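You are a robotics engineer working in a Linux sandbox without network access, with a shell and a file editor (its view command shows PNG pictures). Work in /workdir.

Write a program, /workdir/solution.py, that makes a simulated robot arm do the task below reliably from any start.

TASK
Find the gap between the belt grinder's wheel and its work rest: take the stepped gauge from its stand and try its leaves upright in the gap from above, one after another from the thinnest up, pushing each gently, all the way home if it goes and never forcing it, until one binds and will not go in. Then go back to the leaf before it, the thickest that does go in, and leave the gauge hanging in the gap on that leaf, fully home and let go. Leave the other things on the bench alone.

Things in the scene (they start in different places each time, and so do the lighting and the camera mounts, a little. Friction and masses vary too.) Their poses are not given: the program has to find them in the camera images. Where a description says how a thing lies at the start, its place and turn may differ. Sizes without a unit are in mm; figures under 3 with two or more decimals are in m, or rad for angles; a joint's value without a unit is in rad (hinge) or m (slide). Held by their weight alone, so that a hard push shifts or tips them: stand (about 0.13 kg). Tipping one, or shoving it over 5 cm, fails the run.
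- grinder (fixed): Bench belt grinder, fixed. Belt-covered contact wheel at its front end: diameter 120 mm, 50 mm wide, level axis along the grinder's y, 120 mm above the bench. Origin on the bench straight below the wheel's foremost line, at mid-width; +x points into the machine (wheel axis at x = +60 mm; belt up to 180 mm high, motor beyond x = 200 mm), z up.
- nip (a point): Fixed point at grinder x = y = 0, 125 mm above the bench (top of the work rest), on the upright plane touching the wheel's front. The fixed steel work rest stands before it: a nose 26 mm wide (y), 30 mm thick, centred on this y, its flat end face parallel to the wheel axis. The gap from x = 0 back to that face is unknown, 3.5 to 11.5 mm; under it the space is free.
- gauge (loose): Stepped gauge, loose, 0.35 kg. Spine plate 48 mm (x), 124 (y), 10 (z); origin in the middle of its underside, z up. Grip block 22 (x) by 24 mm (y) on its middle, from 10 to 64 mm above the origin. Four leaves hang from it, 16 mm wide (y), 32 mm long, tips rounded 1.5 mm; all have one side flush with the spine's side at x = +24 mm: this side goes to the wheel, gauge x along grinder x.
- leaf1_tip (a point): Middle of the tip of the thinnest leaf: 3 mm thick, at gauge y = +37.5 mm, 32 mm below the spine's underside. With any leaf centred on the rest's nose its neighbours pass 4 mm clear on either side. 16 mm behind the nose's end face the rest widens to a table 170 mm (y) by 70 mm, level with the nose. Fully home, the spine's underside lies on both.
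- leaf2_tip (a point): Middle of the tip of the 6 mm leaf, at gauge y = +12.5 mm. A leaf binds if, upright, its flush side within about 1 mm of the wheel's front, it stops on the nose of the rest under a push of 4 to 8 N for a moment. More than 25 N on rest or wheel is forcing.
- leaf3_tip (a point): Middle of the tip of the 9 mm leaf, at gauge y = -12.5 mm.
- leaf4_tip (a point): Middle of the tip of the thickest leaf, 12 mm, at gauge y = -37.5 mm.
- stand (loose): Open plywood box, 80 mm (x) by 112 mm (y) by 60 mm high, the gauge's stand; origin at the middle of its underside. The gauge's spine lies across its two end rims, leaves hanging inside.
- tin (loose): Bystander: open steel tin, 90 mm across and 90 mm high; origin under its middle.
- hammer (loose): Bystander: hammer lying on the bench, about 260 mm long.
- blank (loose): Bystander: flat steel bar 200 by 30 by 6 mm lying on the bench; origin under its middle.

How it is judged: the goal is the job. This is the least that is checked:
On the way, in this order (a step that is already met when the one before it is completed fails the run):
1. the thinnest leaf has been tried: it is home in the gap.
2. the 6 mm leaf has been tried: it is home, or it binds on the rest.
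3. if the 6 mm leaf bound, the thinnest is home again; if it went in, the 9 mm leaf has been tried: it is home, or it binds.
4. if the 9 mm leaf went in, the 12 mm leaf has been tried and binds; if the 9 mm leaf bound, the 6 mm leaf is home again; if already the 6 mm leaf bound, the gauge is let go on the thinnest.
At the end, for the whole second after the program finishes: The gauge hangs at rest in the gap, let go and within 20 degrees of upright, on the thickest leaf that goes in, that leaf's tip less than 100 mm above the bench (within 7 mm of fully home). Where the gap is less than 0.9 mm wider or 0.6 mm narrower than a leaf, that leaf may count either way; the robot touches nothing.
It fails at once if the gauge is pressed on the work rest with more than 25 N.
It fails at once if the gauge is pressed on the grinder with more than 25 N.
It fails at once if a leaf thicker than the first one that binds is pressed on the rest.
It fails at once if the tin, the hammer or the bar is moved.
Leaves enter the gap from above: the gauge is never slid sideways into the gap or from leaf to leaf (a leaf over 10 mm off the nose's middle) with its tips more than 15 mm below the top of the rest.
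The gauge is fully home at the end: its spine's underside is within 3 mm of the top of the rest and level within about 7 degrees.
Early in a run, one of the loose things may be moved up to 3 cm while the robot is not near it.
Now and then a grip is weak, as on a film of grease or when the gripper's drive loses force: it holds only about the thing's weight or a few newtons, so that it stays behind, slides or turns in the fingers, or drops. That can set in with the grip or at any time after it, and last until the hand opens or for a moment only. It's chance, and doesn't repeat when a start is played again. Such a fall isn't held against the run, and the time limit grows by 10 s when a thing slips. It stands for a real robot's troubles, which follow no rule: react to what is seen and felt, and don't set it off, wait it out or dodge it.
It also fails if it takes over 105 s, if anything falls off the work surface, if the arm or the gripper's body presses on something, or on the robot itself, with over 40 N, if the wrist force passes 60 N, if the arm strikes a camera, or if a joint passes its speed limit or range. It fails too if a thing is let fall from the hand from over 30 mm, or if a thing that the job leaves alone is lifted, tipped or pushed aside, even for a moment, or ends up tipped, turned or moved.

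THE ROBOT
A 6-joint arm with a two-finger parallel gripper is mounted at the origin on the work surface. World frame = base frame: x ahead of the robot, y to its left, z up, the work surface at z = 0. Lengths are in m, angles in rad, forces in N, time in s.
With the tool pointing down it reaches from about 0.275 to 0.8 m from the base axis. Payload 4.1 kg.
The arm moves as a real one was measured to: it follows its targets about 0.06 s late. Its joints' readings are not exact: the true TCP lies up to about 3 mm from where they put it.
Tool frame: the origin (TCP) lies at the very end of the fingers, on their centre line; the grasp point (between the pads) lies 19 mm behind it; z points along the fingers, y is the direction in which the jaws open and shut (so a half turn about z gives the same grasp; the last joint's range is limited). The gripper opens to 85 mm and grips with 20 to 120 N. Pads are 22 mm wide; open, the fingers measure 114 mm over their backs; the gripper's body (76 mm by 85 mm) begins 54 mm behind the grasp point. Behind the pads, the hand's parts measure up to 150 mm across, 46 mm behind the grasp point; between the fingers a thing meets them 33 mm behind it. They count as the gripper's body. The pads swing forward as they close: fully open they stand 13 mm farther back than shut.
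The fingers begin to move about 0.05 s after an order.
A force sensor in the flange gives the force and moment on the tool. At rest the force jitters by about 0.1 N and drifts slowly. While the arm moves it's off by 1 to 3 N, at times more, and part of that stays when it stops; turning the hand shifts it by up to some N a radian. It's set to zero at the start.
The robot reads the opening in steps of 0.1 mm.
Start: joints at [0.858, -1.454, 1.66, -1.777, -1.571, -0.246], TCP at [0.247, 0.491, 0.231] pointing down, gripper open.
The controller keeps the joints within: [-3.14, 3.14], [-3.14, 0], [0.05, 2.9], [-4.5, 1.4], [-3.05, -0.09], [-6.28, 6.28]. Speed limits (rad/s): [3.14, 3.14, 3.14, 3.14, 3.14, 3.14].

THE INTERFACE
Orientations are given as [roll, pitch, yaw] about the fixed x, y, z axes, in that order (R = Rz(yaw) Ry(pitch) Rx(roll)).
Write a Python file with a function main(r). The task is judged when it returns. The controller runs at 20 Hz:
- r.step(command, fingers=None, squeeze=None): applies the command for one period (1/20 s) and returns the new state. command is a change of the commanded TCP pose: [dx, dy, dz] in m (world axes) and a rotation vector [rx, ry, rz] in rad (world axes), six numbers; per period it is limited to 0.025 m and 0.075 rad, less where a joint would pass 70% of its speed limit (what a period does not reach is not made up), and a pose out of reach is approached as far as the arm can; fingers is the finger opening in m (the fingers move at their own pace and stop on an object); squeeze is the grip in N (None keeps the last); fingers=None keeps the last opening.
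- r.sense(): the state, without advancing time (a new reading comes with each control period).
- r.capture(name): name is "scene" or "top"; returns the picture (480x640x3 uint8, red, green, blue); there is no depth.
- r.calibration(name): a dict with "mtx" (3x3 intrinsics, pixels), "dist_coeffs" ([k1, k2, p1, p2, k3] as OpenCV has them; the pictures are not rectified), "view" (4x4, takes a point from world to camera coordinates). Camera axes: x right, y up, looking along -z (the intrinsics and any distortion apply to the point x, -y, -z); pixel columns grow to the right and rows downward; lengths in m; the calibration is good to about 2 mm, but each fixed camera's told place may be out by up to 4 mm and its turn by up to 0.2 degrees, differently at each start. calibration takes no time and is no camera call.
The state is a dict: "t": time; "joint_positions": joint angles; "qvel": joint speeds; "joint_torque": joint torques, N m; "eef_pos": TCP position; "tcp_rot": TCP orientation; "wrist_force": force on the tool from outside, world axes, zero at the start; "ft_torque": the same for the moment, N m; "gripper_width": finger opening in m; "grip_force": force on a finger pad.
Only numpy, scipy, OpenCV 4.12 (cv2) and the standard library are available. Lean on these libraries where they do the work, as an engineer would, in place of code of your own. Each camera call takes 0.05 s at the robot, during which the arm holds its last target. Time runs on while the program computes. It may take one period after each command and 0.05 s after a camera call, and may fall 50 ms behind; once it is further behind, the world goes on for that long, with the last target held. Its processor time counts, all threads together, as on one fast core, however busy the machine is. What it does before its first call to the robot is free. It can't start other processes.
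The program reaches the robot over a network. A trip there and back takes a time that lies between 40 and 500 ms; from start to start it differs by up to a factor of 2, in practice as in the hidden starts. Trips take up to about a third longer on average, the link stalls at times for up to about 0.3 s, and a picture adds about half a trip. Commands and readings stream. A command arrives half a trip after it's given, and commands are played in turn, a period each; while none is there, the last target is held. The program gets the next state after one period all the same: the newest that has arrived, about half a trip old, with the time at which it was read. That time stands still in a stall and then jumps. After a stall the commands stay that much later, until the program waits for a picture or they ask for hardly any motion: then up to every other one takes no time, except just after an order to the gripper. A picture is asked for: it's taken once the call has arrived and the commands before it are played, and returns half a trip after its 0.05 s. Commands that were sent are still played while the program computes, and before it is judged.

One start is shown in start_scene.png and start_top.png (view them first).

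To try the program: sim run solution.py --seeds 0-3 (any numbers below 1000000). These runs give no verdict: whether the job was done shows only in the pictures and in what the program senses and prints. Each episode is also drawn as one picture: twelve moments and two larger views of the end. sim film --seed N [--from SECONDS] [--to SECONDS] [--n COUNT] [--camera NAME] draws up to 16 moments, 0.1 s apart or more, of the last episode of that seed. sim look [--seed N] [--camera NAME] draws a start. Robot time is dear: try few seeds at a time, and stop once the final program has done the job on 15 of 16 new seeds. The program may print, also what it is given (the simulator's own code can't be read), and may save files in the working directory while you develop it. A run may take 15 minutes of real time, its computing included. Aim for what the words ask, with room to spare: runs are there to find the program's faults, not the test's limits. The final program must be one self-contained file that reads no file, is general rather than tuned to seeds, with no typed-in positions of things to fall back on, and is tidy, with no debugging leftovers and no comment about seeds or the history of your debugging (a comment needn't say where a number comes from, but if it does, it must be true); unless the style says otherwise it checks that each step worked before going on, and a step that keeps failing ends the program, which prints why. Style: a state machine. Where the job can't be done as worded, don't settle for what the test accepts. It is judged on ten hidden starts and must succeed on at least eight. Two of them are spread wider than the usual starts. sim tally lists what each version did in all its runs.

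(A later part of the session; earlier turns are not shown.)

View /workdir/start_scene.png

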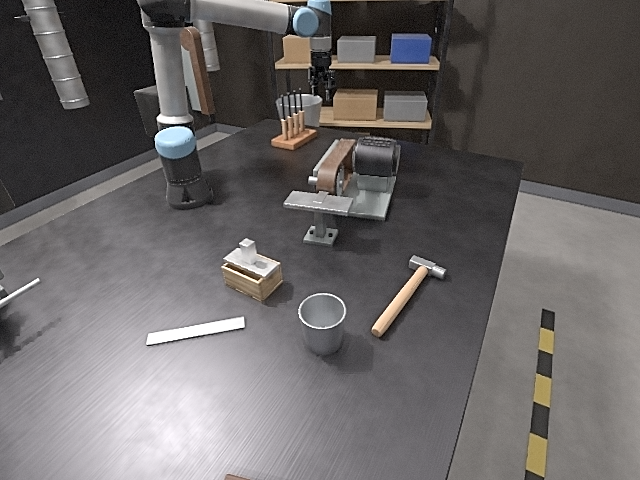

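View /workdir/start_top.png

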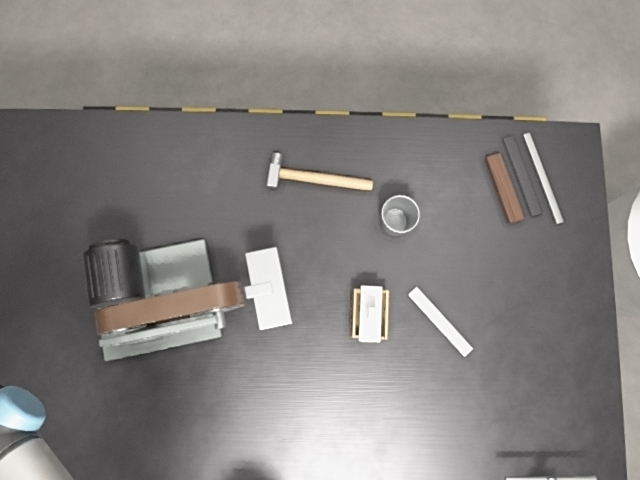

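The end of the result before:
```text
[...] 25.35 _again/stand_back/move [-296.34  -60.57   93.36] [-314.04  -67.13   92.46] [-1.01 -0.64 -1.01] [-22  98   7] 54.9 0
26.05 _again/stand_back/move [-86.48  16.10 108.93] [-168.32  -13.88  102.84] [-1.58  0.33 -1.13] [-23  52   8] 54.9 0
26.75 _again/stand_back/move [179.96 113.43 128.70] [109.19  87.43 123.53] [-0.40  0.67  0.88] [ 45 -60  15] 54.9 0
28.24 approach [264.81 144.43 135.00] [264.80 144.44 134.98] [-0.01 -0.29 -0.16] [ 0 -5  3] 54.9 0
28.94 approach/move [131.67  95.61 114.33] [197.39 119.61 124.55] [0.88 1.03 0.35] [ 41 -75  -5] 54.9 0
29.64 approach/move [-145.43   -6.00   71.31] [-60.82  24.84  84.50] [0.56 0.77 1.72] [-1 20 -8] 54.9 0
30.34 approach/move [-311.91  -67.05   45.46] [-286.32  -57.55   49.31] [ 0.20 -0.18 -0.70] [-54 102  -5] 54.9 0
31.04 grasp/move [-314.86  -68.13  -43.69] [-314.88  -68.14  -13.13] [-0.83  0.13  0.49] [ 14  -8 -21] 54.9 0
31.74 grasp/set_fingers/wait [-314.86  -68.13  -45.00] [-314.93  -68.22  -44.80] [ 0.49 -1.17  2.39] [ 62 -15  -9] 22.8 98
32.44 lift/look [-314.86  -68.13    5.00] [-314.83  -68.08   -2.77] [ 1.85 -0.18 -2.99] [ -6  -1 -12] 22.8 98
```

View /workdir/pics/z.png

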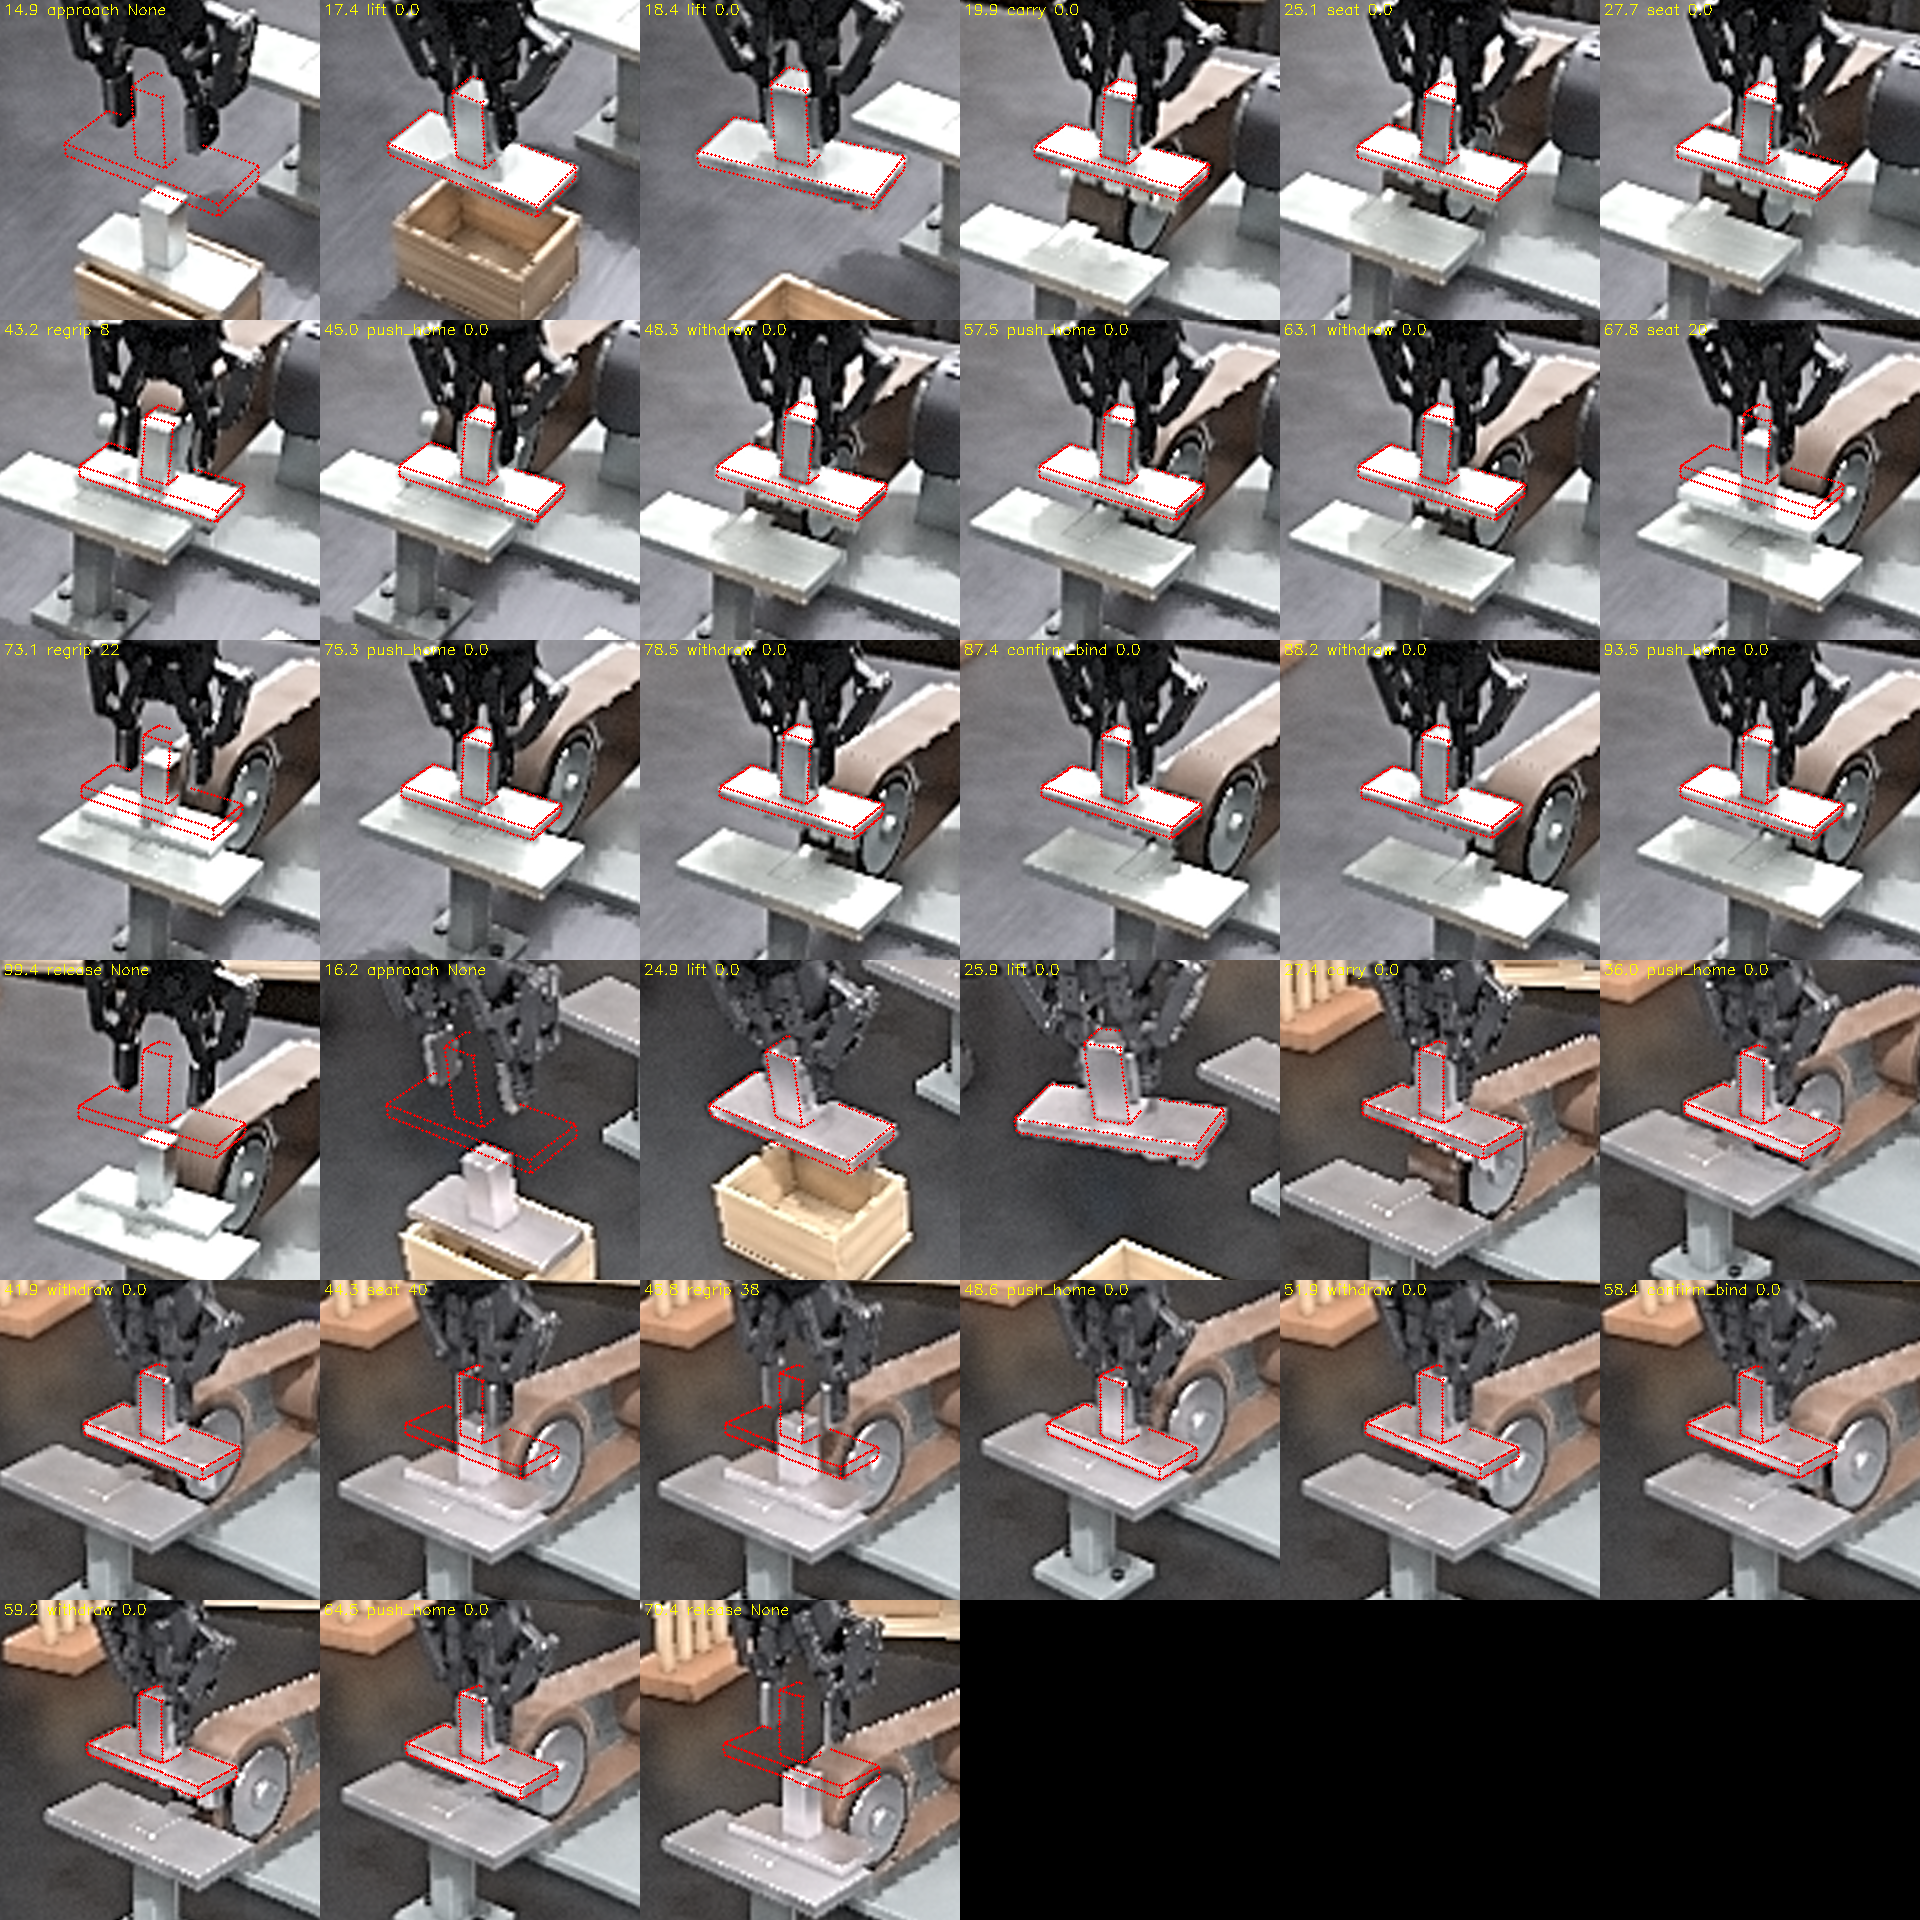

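```bash
cd /workdir; PYTHONPATH=dev python3 - <<'E'
from ed import *
rep("drops = np.arange(-4, 45, 1.5)","drops = np.arange(-13, 45, 1.5)")
rep("scores[drops < VISIBLE_DROP]","scores[(-1.5 * VISIBLE_DROP < drops) & (drops < VISIBLE_DROP)]")
rep("max(slid, self.drop) >","max(abs(slid), abs(self.drop)) >")
rep("ENTERED_HEIGHT = -9 * MM ","ENTERED_HEIGHT = -11 * MM")
rep("near, far = LEAF_THICKNESS[max(self.fits, 0)] - 2.5 * MM","near, far = self.leaf_place()[0] - 2.5 * MM")
rep("""hover - 2 * MM), hover))
        self.grip_looks_sound()
""","""hover - 2 * MM), hover))
        self.grip_looks_sound()
        x, height = self.leaf_place()
        if self.holding() and height > self.doubt:
            arm.move(self.leaf_pose(x, self.doubt), speed=FREE[0])
""")
rep("""        if self.holding() and self.tip_height() > HOME_HEIGHT / 2:
            self.grip_looks_sound()
            if self.tip_height() > HOME_HEIGHT / 2:
                return self.failed("the gauge does not go down into the gap", self.put_back)
""","""        self.grip_looks_sound()
        if self.holding() and self.tip_height() > HOME_HEIGHT / 2:
            return self.failed("the gauge does not go down into the gap", self.put_back)
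""")
between("    def grip_looks_sound","    def stand_back",'''    def see_slide(self, view=None):
        """Look at the gauge in the hand; if it has slid, note how far and return True."""
        slid = seen_drop(view or self.arm.look("scene"), self.gauge_in_scene())
        if slid is not None and max(abs(slid), abs(self.drop)) > VISIBLE_DROP:
            self.drop = slid
        return bool(slid)

    def grip_looks_sound(self, view=None):
        return not self.see_slide(view) and self.gripping()

''')
import ed,re
ed.s=re.sub(r"(?m)^(\s+)self\.grip_looks_sound\(\)$",r"\1self.see_slide()",ed.s)
save()
E
cat > dev/th3.py <<'E'
import sys,pickle,glob; sys.path[:0]=['dev','.']
from solution import *
n=0; up=[]; cb=[]
for f in sorted(glob.glob('data/[bfgh]*_*.pkl')):
  log,im,J=pickle.load(open(f,'rb'))
  for c,nm,I,cal,T,tt in im[3:]:
    if c.split('/')[0] not in('lift','carry','push_home','withdraw','confirm_bind'): continue
    v=View(I,cal); G=pose(J['scene_error'])@T@np.linalg.inv(GRIP); d=seen_drop(v,G); n+=1
    if d!=0: print(f,c,tt,d)
    else: up.append([seen_drop(v,pose(z*Z)@G) for z in(-.008,.008,.02)])
    if c.startswith('lift') and T[2,3]>.2: cb.append(comb_contrast(v,G@pose(yaw=np.pi)))
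up=np.array(up,float); print(n,(abs(up-[-.008,.008,.02])<.005).mean(0),np.round(cb,1))
E
python3 dev/th3.py; sed -n '/^# ---.* arm/,$p' solution.py; awk 'length>110' solution.py
```

```text
data/f2_8.pkl withdraw/grip_looks_sound 32.1417 0.038
data/g1_10.pkl lift 16.375 None
data/g1_10.pkl carry/grip_looks_sound 19.475 None
data/g1_9.pkl lift 14.8333 0.035
data/g1_9.pkl carry/grip_looks_sound 18.75 None
data/g2_11.pkl lift 22.7 None
data/g2_11.pkl lift 31.4417 0.044
data/g2_12.pkl lift 19.6083 None
data/h2_14.pkl lift 17.35 0.011
151 [0.48591549 0.92957746 0.99295775] [ 0.   0.   0.   0.   0.   0.   0.  27.7  0.   0.   0.   0.   0.   0.
  0.4  0.   0.   0.   0.   0. ]
# --------------------------------------------------------------------- arm

PERIOD = 0.05
SQUEEZE = 100
SENSOR_TO_TCP = 0.255           # lever of a sideways force at the TCP about the force sensor


class Arm:
    """Keeps the commanded TCP pose and moves it, freely or by feel."""

    def __init__(self, robot):
        self.robot = robot
        self.state = robot.sense()
        self.target = pose(self.state["eef_pos"], *self.state["tcp_rot"][::-1])
        self.trips = []
        self.tare_wrench = np.zeros(6)
        self.sag = np.zeros(3)
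        self.grip_changes = 0           # times the grip force has failed or come back

    @property
    def squeezing(self):
        return self.state["grip_force"] > 0.7 * SQUEEZE

    def read(self, state):
        was_squeezing = self.squeezing
        self.state = state
        self.grip_changes += self.squeezing != was_squeezing

    def look(self, camera):
        """Take a picture, and time the link by it: it takes a period and one and a half trips."""
        self.step()
        asked = self.state["t"]
        image = self.robot.capture(camera)
        self.read(self.robot.sense())
        if asked > 0:
            self.trips.append((self.state["t"] - asked - PERIOD) / 1.5)
        return View(image, self.robot.calibration(camera))

    @property
    def lag(self):
        """Time from a command to the reading of its effect."""
        return np.median(self.trips) + 0.1

    def step(self, target=None, **gripper):
        target = self.target if target is None else target
        turn = Rotation.from_matrix(target[:3, :3] @ self.target[:3, :3].T).as_rotvec()
        self.read(self.robot.step(np.r_[target[:3, 3] - self.target[:3, 3], turn], **gripper))
        self.target = target

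    def wait(self, seconds):
        end = self.state["t"] + seconds
        while self.state["t"] < end:
            self.step()

    def settle(self):
        """Wait until the readings show the arm at rest after its last command."""
        self.wait(self.lag)
        for _ in range(20):
            error = np.linalg.norm(self.state["eef_pos"] - self.target[:3, 3])
            if error < 1.5 * MM and np.abs(self.state["qvel"]).max() < 0.004:
                break
            self.step()

    def move(self, goal, speed=0.45, acceleration=1.2):
        """Go to goal along a straight line, starting and stopping smoothly."""
        start = self.target
        shift = goal[:3, 3] - start[:3, 3]
        turn = Rotation.from_matrix(goal[:3, :3] @ start[:3, :3].T).as_rotvec()
        distance, angle = np.linalg.norm(shift), np.linalg.norm(turn)
        swing = distance / np.linalg.norm(start[:2, 3] + shift[:2] / 2)    # about the base axis
        duration = np.pi / 2 * max(distance / speed, np.sqrt(2 * distance / acceleration),
                                   angle / 1.4, np.sqrt(2 * angle / 5), (angle + swing) / 1.9)
        for phase in np.linspace(0, np.pi, int(duration / PERIOD) + 2)[1:]:
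            share = (1 - np.cos(phase)) / 2
            T = pose(start[:3, 3] + share * shift)
            T[:3, :3] = Rotation.from_rotvec(share * turn).as_matrix() @ start[:3, :3]
            self.step(T)

    def shift(self, offset, **pace):
        self.move(pose(offset) @ self.target, **pace)

    def spin(self, angle):
        """Turn about the vertical, in two parts so that a half turn goes the given way."""
        for _ in range(2):
            self.move(self.target @ pose(yaw=-angle / 2))

    def set_fingers(self, opening):
        """Order an opening and wait until the fingers have stopped."""
        self.step(fingers=opening, squeeze=SQUEEZE)
        self.wait(self.lag + 0.1)
        for _ in range(12):
            before = self.state["gripper_width"]
            self.wait(0.09)
            width = self.state["gripper_width"]
            stopped = abs(width - opening) < MM or (width > opening and self.state["grip_force"] > 1)
            if stopped and abs(width - before) < 0.2 * MM:
                break
        self.grip_changes = 0

    def wrench(self, readings=1):
        """Force and moment since the last tare, averaged over some readings."""
        samples = []
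        for i in range(readings):
            if i:
                self.step()
            samples.append(np.r_[self.state["wrist_force"], self.state["ft_torque"]])
        return np.mean(samples, axis=0) - self.tare_wrench

    def tare(self):
        """Come to rest, touching nothing, and take the load and the arm's sag as zero."""
        self.settle()
        self.tare_wrench = self.tare_wrench + self.wrench(3)
        self.sag = self.state["eef_pos"] - self.target[:3, 3]

    @property
    def position(self):
        """The TCP as last read, in terms of the command that would put it there."""
        return self.state["eef_pos"] - self.sag

    def side_force(self, below_tcp=0.0):
        """Level force at a point below the TCP, from the moment, which is the quieter signal."""
        return np.cross(Z, self.wrench()[3:]) / (SENSOR_TO_TCP + below_tcp)

    def creep(self, direction, speed, lead, aside=0.0):
        """Advance one period, at most lead beyond the last reading, and step aside.

        The lead bounds the force of a contact that has not been reported yet,
        however late the readings are."""
        ahead = (self.target[:3, 3] - self.position) @ direction
        self.step(pose(direction * np.clip(lead - ahead, -0.025 * MM, speed * PERIOD) + aside) @ self.target)

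    def touch(self, direction, reach, speed, lead, below_tcp=0.0):
        """Feel along a level direction: (TCP where contact began or None, whether it is firm)."""
        self.tare()
        start, contact = self.position, []
        for _ in range(int(4 * reach / speed / PERIOD) + 40):
            self.creep(direction, speed, lead)
            travel = (self.position - start) @ direction
            force = -self.side_force(below_tcp) @ direction
            contact = contact + [(force, travel)] if force > 0.2 else []
            if force > 1.8 and len(contact) > 1 and force - contact[0][0] > 0.5:
                return start + direction * np.polyfit(*np.transpose(contact), 1)[1], True
            if contact and travel - contact[0][1] > 1.2 * MM:
                return start + direction * travel, False
            if travel > reach:
                break
        return None, False


# --------------------------------------------------------------------- job

HAND_DOWN = pose(roll=np.pi)
GRIP = pose((2 * MM, 0, 20 * MM)) @ HAND_DOWN   # TCP in the gauge frame, about over its centre of mass
TIP_BELOW_TCP = GRIP[2, 3] + LEAF_LENGTH
OPENING = 55 * MM
PAD_HALF_WIDTH = 11 * MM
FINGERTIP_DEPTH = 8 * MM        # below the table's top while feeling for its edges
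FINGERTIP_THICKNESS = 11.8 * MM  # at that depth

CAMERA_ERROR = 14 * MM          # the most that the top camera and the arm may disagree
LIFT_HEIGHT = 50 * MM           # off the stand, for the leaves to clear it
CARRY_HEIGHT = 40 * MM          # this and the next three: of the leaves' tips above the rest
HOVER_HEIGHT = 8 * MM
ENTERED_HEIGHT = -11 * MM       # the tip is past the narrowest part of the gap
HOME_HEIGHT = -LEAF_LENGTH
HOME_TOLERANCE = 2.5 * MM
WHEEL_CLEARANCE = 0.25 * MM
WHEEL_REPEATABILITY = 0.45 * MM  # a larger change means that the gauge has moved in the fingers
CONTACT_FORCE = 2.5
PUSH_FORCE = 5.5
REPEAT_PUSH_FORCE = 7.0         # for a tight leaf that has been in before
RUB_FORCE = 0.5
ARM_STIFFNESS = 14 / MM         # roughly, against an upward force
MAX_FAILURES = 4                # of any one state

# Speed and lead for Arm.creep.
FINE = (1.2 * MM, 0.35 * MM)
SLOW = (2.8 * MM, 0.75 * MM)
FEEL = (5 * MM, 1.25 * MM)
FREE = (14 * MM, 4 * MM)


class Abort(Exception):
    """The job cannot go on."""


def wheel_setback(tip_height):
    """How far beyond the wheel's front a leaf meets it, its tip this high above the rest."""
    reach = WHEEL_RADIUS + TIP_RADIUS
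    rise = REST_TOP + tip_height + TIP_RADIUS - WHEEL_AXIS_HEIGHT
    return reach - np.sqrt(reach ** 2 - rise ** 2)


class Job:
    """The state machine. Poses are where the arm, not a camera, finds things."""

    def __init__(self, robot):
        self.arm = Arm(robot)
        self.start = self.arm.target
        self.state = self.survey
        self.failures = Counter()
        self.views = None               # top and scene, with the arm out of the way
        self.rest = None
        self.top_error = np.zeros(3)    # where each camera shows a thing, less where it is
        self.scene_error = np.zeros(3)
        self.gauge = None               # where the gauge was last found
        self.stand = None               # its pose on the stand
        self.stand_score = None         # how well that fitted the scene picture, while unconfirmed
        self.leaf = 0                   # the leaf in use
        self.fits = -1                  # the thickest leaf that has been home
        self.bound = False              # the leaf after that one binds
        self.bind_confirmed = False     # and the grip proved sound afterwards
        self.forget_grip()

    def run(self):
        try:
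            while self.state:
                self.state = self.state()
        except Abort as why:
            self.say(f"gave up in {self.state.__name__}: {why}")

    # Helpers.

    def say(self, text):
        print(f"{self.arm.state['t']:6.1f} s  {text}")

    def failed(self, why, remedy):
        """Count a failure of the present state and return the state that puts it right."""
        name = self.state.__name__
        self.failures[name] += 1
        if self.failures[name] >= MAX_FAILURES:
            raise Abort(why)
        self.say(f"{name}: {why}; going to {remedy.__name__}")
        if self.gripping() and not self.bind_confirmed:
            self.bound = False          # a slip that was not felt may have looked like a bind
        return remedy

    def forget_grip(self):
        """Drop what touch has taught about how the gauge sits in the fingers."""
        self.wheel = None               # x of the flush side when it is at the wheel's front
        self.drop = 0.0                 # how much lower the gauge hangs than GRIP says
        self.doubt = 4.5 * MM           # the uncertainty of that
        self.drag = 0.0                 # friction on the leaf in the gap

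    @property
    def leaf_name(self):
        return f"the {LEAF_THICKNESS[self.leaf] / MM:.0f} mm leaf"

    @property
    def wanted_leaf(self):
        return self.fits if self.bound else self.fits + 1

    def leaf_pose(self, x, height):
        """TCP pose that centres the leaf on the nose, its flush side at x and its tip at height."""
        origin = (x - FLUSH_SIDE, -LEAF_Y[self.leaf], height + LEAF_LENGTH + self.drop)
        return self.rest @ pose(origin) @ GRIP

    def leaf_place(self, tcp=None):
        """The x and height of leaf_pose for a TCP position, by default the commanded one."""
        x, _, z = apply(np.linalg.inv(self.rest), self.arm.target[:3, 3] if tcp is None else tcp)
        return x - GRIP[0, 3] + FLUSH_SIDE, z - TIP_BELOW_TCP - self.drop

    def tip_height(self):
        return self.leaf_place(self.arm.position)[1]

    def rise_to(self, height, **pace):
        self.arm.shift(max(height - self.leaf_place()[1], 0) * Z, **pace)

    def holding(self):
        return abs(self.arm.state["gripper_width"] - np.ptp(BLOCK[:, 1])) < 4 * MM

    def gripping(self):
        """Holding the block with a force that has not faltered since the fingers shut."""
        return self.holding() and self.arm.squeezing and not self.arm.grip_changes

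    def gauge_in_scene(self):
        """Where the scene camera should show the gauge in the hand."""
        return pose(self.scene_error) @ self.arm.target @ np.linalg.inv(GRIP)

    def see_slide(self, view=None):
        """Look at the gauge in the hand; if it has slid, note how far and return True."""
        slid = seen_drop(view or self.arm.look("scene"), self.gauge_in_scene())
        if slid is not None and max(abs(slid), abs(self.drop)) > VISIBLE_DROP:
            self.drop = slid
        return bool(slid)

    def grip_looks_sound(self, view=None):
        return not self.see_slide(view) and self.gripping()

    def stand_back(self):
        """Take the open hand back towards the start, out of the cameras' way, and look."""
        arm = self.arm
        arm.set_fingers(OPENING)
        self.forget_grip()
        self.rise_to(CARRY_HEIGHT)
        aside = 0.65 * self.start[:2, 3] + 0.35 * self.rest[:2, 3]
        arm.move(pose((*aside, 0.26), yaw_of(self.rest)) @ HAND_DOWN)
        self.views = arm.look("top"), arm.look("scene")

    def touch_wheel(self, reach):
        """Feel forward for the wheel: (x of the flush side on contact or None, whether firm)."""
        tcp, firm = self.arm.touch(self.rest[:3, 0], reach, *FEEL, TIP_BELOW_TCP)
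        return None if tcp is None else self.leaf_place(tcp)[0], firm

    def sink(self, speed, lead):
        """One period of lowering the leaf, giving way to wheel and nose; True if it rubs."""
        ahead = self.rest[:3, 0]
        side = self.arm.side_force(TIP_BELOW_TCP) @ ahead
        excess = side - np.clip(side, -RUB_FORCE, RUB_FORCE)
        self.arm.creep(-Z, speed, lead, ahead * np.clip(excess, -4, 4) * 0.012 * MM)
        return excess != 0

    def lower(self, floor, free_above=np.inf):
        """Lower the gauge until something carries it; False if it gets to floor instead."""
        arm = self.arm
        limit = CONTACT_FORCE + 1.3 * self.drag
        grip_changes = arm.grip_changes
        deadline = arm.state["t"] + 25
        while self.tip_height() > floor and self.holding() and arm.state["t"] < deadline:
            free = self.leaf_place()[1] > free_above and arm.grip_changes == grip_changes
            speed, lead = FREE if free else SLOW
            self.sink(speed, lead + self.drag * 0.1 * MM)
            if arm.wrench()[2] > limit:
                beyond = arm.position[2] - arm.target[2, 3]
                if beyond > 2 * SLOW[1]:
                    arm.step(pose((beyond - SLOW[1]) * Z) @ arm.target)
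                arm.settle()
                if arm.wrench(3)[2] > limit:
                    return True
        return False

    # States on the way to the gap.

    def survey(self):
        self.views = self.arm.look("top"), self.arm.look("scene")
        self.rest = find_rest(self.views[0])
        if self.rest is None:
            return self.failed("the work rest is not to be seen", self.survey)
        return self.feel_rest

    def feel_rest(self):
        """Touch the end and the back edge of the rest's table with the shut fingers."""
        arm = self.arm
        side = -np.sign(self.rest[:3, 1] @ self.rest[:3, 3])    # the end nearer to the robot
        back, end = TABLE_BACK - FINGERTIP_THICKNESS, TABLE_END + PAD_HALF_WIDTH
        inset = 35 * MM

        def go(x, y, z=-FINGERTIP_DEPTH):
            arm.move(self.rest @ pose((x, side * y, z), -side * np.pi / 2) @ HAND_DOWN)

        def find_edge(direction):
            expected = arm.target[:3, 3] + CAMERA_ERROR * direction
            tcp, firm = arm.touch(direction, 2 * CAMERA_ERROR, *FEEL)
            if firm:
                self.rest = pose(tcp - expected) @ self.rest
                self.top_error = self.top_error - (tcp - expected)
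            arm.shift(-4 * MM * direction)
            return firm

        arm.step(fingers=0.0, squeeze=SQUEEZE)
        go(back + inset, end + CAMERA_ERROR, 0.11)
        go(back + inset, end + CAMERA_ERROR)
        found = find_edge(-side * self.rest[:3, 1])
        if found:
            go(back - CAMERA_ERROR, end + 4 * MM)
            go(back - CAMERA_ERROR, end - inset)
            found = find_edge(self.rest[:3, 0])
        arm.shift(0.05 * Z)
        if not found:
            return self.failed("the table's edge is not where it was seen", self.feel_rest)
        return self.find_gauge

    def look_again(self):
        self.stand_back()
        return self.find_gauge

    def find_gauge(self):
        top, scene = self.views
        area = WORKSPACE if self.stand is None else (self.stand[:2, 3], 0.14)
        seen = find_gauge_on_stand(top, area)
        on_stand = seen is not None
        if not on_stand and self.stand is not None:
            seen = find_gauge_in_gap(top, pose(self.top_error) @ self.rest)
        if seen is None:
            return self.failed("the gauge is neither on its stand nor in the gap", self.look_again)
        gauge = pose(-self.top_error) @ seen
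        if gauge[:3, 0] @ self.rest[:3, 0] < 0:
            gauge = gauge @ pose(yaw=np.pi)
        self.stand_score = None
        if on_stand:
            score, self.scene_error = picture_shift(scene, gauge, [SPINE, BLOCK, STAND])
            if self.gauge is None or np.linalg.norm((gauge - self.gauge)[:3, 3]) > MM:
                self.stand_score = score
            self.stand = gauge
        self.gauge = gauge
        return self.approach

    def approach(self):
        """Go above the gauge and see that it is still where it was."""
        arm = self.arm
        arm.step(fingers=OPENING)
        arm.move(pose(0.09 * Z) @ self.gauge @ GRIP)
        if self.stand_score:
            score, shift = picture_shift(arm.look("scene"), self.gauge, [SPINE, BLOCK, STAND])
            if score < 0.8 * self.stand_score or np.linalg.norm(shift - self.scene_error) > 1.5 * MM:
                return self.failed("the gauge has been moved", self.look_again)
        return self.grasp

    def grasp(self):
        arm = self.arm
        arm.move(self.gauge @ GRIP)
        arm.wait(0.1)
        arm.set_fingers(0.0)
        if not self.holding():
            return self.failed("the fingers missed the grip block", self.look_again)
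        if not self.gripping():
            arm.set_fingers(OPENING)
            return self.failed("the grip is weak", self.grasp)
        return self.lift if self.gauge is self.stand else self.carry

    def lift(self):
        """Lift the gauge off its stand and see from the side which way it faces."""
        arm = self.arm
        arm.shift(LIFT_HEIGHT * Z, acceleration=0.6)
        view = arm.look("scene")
        if not self.grip_looks_sound(view):
            return self.failed("the gauge has slipped", self.put_back)
        sight = self.stand[:3, 3] - view.eye
        sight_yaw = np.arctan2(sight[1], sight[0])
        yaw = sight_yaw + np.clip(yaw_of(pose(yaw=-sight_yaw) @ self.rest), -0.5, 0.5)
        arm.move(pose((*self.stand[:2, 3], REST_TOP + CARRY_HEIGHT + LEAF_LENGTH), yaw) @ GRIP)
        view = arm.look("scene")
        if not self.grip_looks_sound(view):
            return self.failed("the gauge has slipped", self.put_back)
        if comb_contrast(view, self.gauge_in_scene() @ pose(yaw=np.pi)) > MIN_COMB_CONTRAST:
            return self.failed("the leaves face away from the wheel", self.turn_round)
        return self.carry

    def turn_round(self):
        """Turn the gauge by half a turn, to be stood in its stand that way round."""
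        way = np.sign(self.arm.state["joint_positions"][5])     # unwinds the last joint
        self.stand = self.stand @ pose(yaw=np.pi)
        self.arm.spin(way * np.pi)
        self.put_back()
        self.arm.set_fingers(OPENING)
        self.arm.shift(0.09 * Z)
        self.arm.spin(-way * np.pi)
        self.gauge = self.stand = self.stand @ pose(yaw=np.pi)
        return self.grasp

    def carry(self):
        self.rise_to(CARRY_HEIGHT, speed=0.08)
        self.leaf = self.wanted_leaf
        self.arm.move(self.leaf_pose(LEAF_THICKNESS[max(self.fits, 0)], CARRY_HEIGHT))
        if not self.grip_looks_sound():
            return self.failed("the gauge has slipped", self.seat)
        return self.feel_wheel

    # States that try a leaf.

    def feel_wheel(self):
        """Touch the wheel with the flush side, then line the leaf up just clear of its front."""
        arm = self.arm
        setback = wheel_setback(HOVER_HEIGHT)
        if self.wheel is None:
            near, far = self.leaf_place()[0] - 2.5 * MM, GAP_RANGE[1] + 6 * MM
        else:
            near = far = self.wheel
        arm.move(self.leaf_pose(near, HOVER_HEIGHT), speed=0.08)
        x, firm = self.touch_wheel(far - near + setback + 1.5 * MM)
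        if not (firm and self.gripping()):
            return self.failed("the gauge does not meet the wheel firmly", self.seat)
        if self.wheel is not None and abs(x - setback - self.wheel) > WHEEL_REPEATABILITY:
            return self.failed("the gauge has moved in the fingers", self.seat)
        self.wheel = x - setback
        self.bind_confirmed = self.bound
        arm.move(self.leaf_pose(self.wheel - WHEEL_CLEARANCE, HOVER_HEIGHT))
        arm.move(self.leaf_pose(self.wheel - WHEEL_CLEARANCE, self.doubt), acceleration=0.3)
        return self.enter

    def enter(self):
        """Push the leaf gently at the gap until it is in or stands still under the push."""
        arm = self.arm
        on_trial = self.leaf > max(self.fits, 0)
        push = PUSH_FORCE if on_trial else REPEAT_PUSH_FORCE
        recent = deque(maxlen=14)       # force and tip height
        rubbed = False
        deadline = arm.state["t"] + 15
        while self.tip_height() > (ENTERED_HEIGHT if rubbed else -self.doubt):
            if not self.gripping() or arm.state["t"] > deadline:
                return self.failed("the gauge gives way in the fingers", self.seat)
            if not rubbed:
                at_edge = on_trial and -TIP_RADIUS < self.leaf_place()[1] < 0.5 * MM
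                speed, lead = FINE if at_edge else SLOW
            before = arm.state["t"]
            rubbed |= self.sink(speed, lead) and self.tip_height() < 2 * MM
            if arm.state["t"] == before:
                continue
            force = arm.wrench()[2]
            rubbed |= force > CONTACT_FORCE
            if rubbed:                  # the arm is a spring, so the lead sets the push
                speed = SLOW[0]
                if force > CONTACT_FORCE:
                    lead = np.clip(lead + (push - force) * 0.0025 * MM, 0.1 * MM, SLOW[1])
                else:
                    lead = push / ARM_STIFFNESS
            recent.append((force, self.tip_height()))
            forces, heights = np.transpose(recent)
            if len(recent) == recent.maxlen and np.ptp(heights) < 0.15 * MM \
                    and forces.min() > push - 1.5 and abs(forces.mean() - push) < 0.7:
                if self.leaf == 0:
                    return self.failed(f"{self.leaf_name} misses the gap", self.seat)
                return self.confirm_bind
        self.drag = max(np.mean([force for force, _ in recent]), 0) if rubbed else 0.0
        return self.push_home

    def confirm_bind(self):
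        """The leaf has stopped: make sure that it is the rest that stops it."""
        if self.tip_height() > self.doubt / 2 or not self.grip_looks_sound():
            return self.failed("the gauge has slipped", self.seat)
        self.say(f"{self.leaf_name} binds under {self.arm.wrench(3)[2]:.1f} N")
        self.fits, self.bound, self.bind_confirmed = self.leaf - 1, True, False
        return self.withdraw

    def push_home(self):
        if not self.grip_looks_sound():
            return self.failed("the gauge has slipped", self.seat)
        stopped = self.lower(HOME_HEIGHT - self.doubt, free_above=HOME_HEIGHT + self.doubt + 0.5 * MM)
        short = self.tip_height() - HOME_HEIGHT
        if not stopped or abs(short) > HOME_TOLERANCE or not self.gripping():
            return self.failed("the gauge has slipped or did not stop at home", self.regrip)
        if self.wheel is not None:      # it was felt with the tip that much lower than thought
            self.wheel += wheel_setback(HOVER_HEIGHT) - wheel_setback(HOVER_HEIGHT - short)
        self.drop += short
        self.doubt = 2.5 * MM
        self.say(f"{self.leaf_name} is home")
        self.fits = max(self.fits, self.leaf)
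        self.bind_confirmed = self.bound
        if self.leaf == self.wanted_leaf or self.leaf == len(LEAF_Y) - 1:
            return self.release
        return self.withdraw

    def withdraw(self):
        """Draw the leaf straight up out of the gap and choose the next one."""
        self.rise_to(HOVER_HEIGHT, speed=0.06)
        self.drag = 0.0
        if not self.grip_looks_sound():
            return self.failed("the gauge has slipped", self.seat)
        self.leaf = self.wanted_leaf
        return self.feel_wheel

    def release(self):
        arm = self.arm
        home = self.gauge_in_scene()
        arm.set_fingers(OPENING)
        if self.holding():
            return self.failed("the fingers do not open", self.release)
        self.rise_to(CARRY_HEIGHT)
        if seen_drop(arm.look("scene"), home) != 0:
            return self.failed("the scene camera does not show the gauge in place", self.inspect)
        return self.done

    def inspect(self):
        """Check from above that the gauge hangs where it was left."""
        self.stand_back()
        rest = pose(self.top_error) @ self.rest
        gauge = find_gauge_in_gap(self.views[0], rest)
        if gauge is None or abs((np.linalg.inv(rest) @ gauge)[1, 3] + LEAF_Y[self.leaf]) > 4 * MM:
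            return self.failed("the gauge is not in place", self.find_gauge)
        return self.done

    def done(self):
        self.say(f"done: the gauge hangs on {self.leaf_name}")
        return None

    # States that recover from a slip.

    def seat(self):
        """Lower a slipped gauge into the gap, on a leaf that is known to go in."""
        self.see_slide()
        self.doubt = 6 * MM
        if self.holding() and self.leaf_place()[1] > ENTERED_HEIGHT:
            self.lean_on_wheel()
        if not self.lower(ENTERED_HEIGHT):
            self.lower(HOME_HEIGHT - self.doubt / 2, free_above=HOME_HEIGHT + self.doubt)
        self.see_slide()
        if self.holding() and self.tip_height() > HOME_HEIGHT / 2:
            return self.failed("the gauge does not go down into the gap", self.put_back)
        return self.regrip

    def lean_on_wheel(self):
        """Place the leaf so that the wheel's curve will guide it into the gap."""
        arm = self.arm
        x, hover = self.leaf_place()[0] - MM, HOVER_HEIGHT + self.doubt
        self.rise_to(hover, acceleration=0.2)
        self.leaf = max(self.fits, 0)
        arm.move(self.leaf_pose(x, hover), acceleration=0.2)
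        x, firm = self.touch_wheel(GAP_RANGE[1] + wheel_setback(hover) + 2 * MM - x)
        if firm and self.holding():
            arm.move(self.leaf_pose(x - wheel_setback(hover - 2 * MM), hover))
        self.see_slide()
        x, height = self.leaf_place()
        if self.holding() and height > self.doubt:
            arm.move(self.leaf_pose(x, self.doubt), speed=FREE[0])

    def regrip(self):
        """Let the gauge settle at home in the gap and take hold of it afresh."""
        arm = self.arm
        if self.wheel is None:
            x = np.clip(self.leaf_place()[0], LEAF_THICKNESS[self.leaf] - MM, GAP_RANGE[1])
        else:
            x = self.wheel - WHEEL_CLEARANCE
        arm.set_fingers(OPENING)
        self.forget_grip()
        home = self.leaf_pose(x, HOME_HEIGHT)
        if seen_drop(arm.look("scene"), pose(self.scene_error) @ home @ np.linalg.inv(GRIP)) != 0:
            return self.failed("the gauge is not seen at home", self.look_again)
        arm.move(home, speed=0.06)
        arm.set_fingers(0.0)
        if not self.gripping():
            return self.failed("the fingers have no firm hold of the grip block", self.regrip)
        arm.shift(3 * MM * Z)
        arm.tare()
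        return self.push_home

    def put_back(self):
        """Lower the gauge on to its stand."""
        arm = self.arm
        seated = self.stand @ GRIP
        if self.holding():
            if np.linalg.norm((arm.target - seated)[:2, 3]) > 10 * MM:
                self.rise_to(CARRY_HEIGHT, acceleration=0.4)
            arm.move(pose((arm.target - seated)[2, 3] * Z) @ seated, acceleration=0.6)
            arm.move(pose(LIFT_HEIGHT * Z) @ seated, acceleration=0.6)
            self.see_slide()
        if self.holding():
            if self.drop < LIFT_HEIGHT / 2:     # otherwise it may be about to leave the fingers
                arm.move(pose((self.drop + 6 * MM) * Z) @ seated, acceleration=0.4)
            arm.tare()
            self.drag = 0.0
            self.lower(STAND_HEIGHT - LEAF_LENGTH - REST_TOP - VISIBLE_DROP)
        return self.look_again


def main(r):
    Job(r).run()
```

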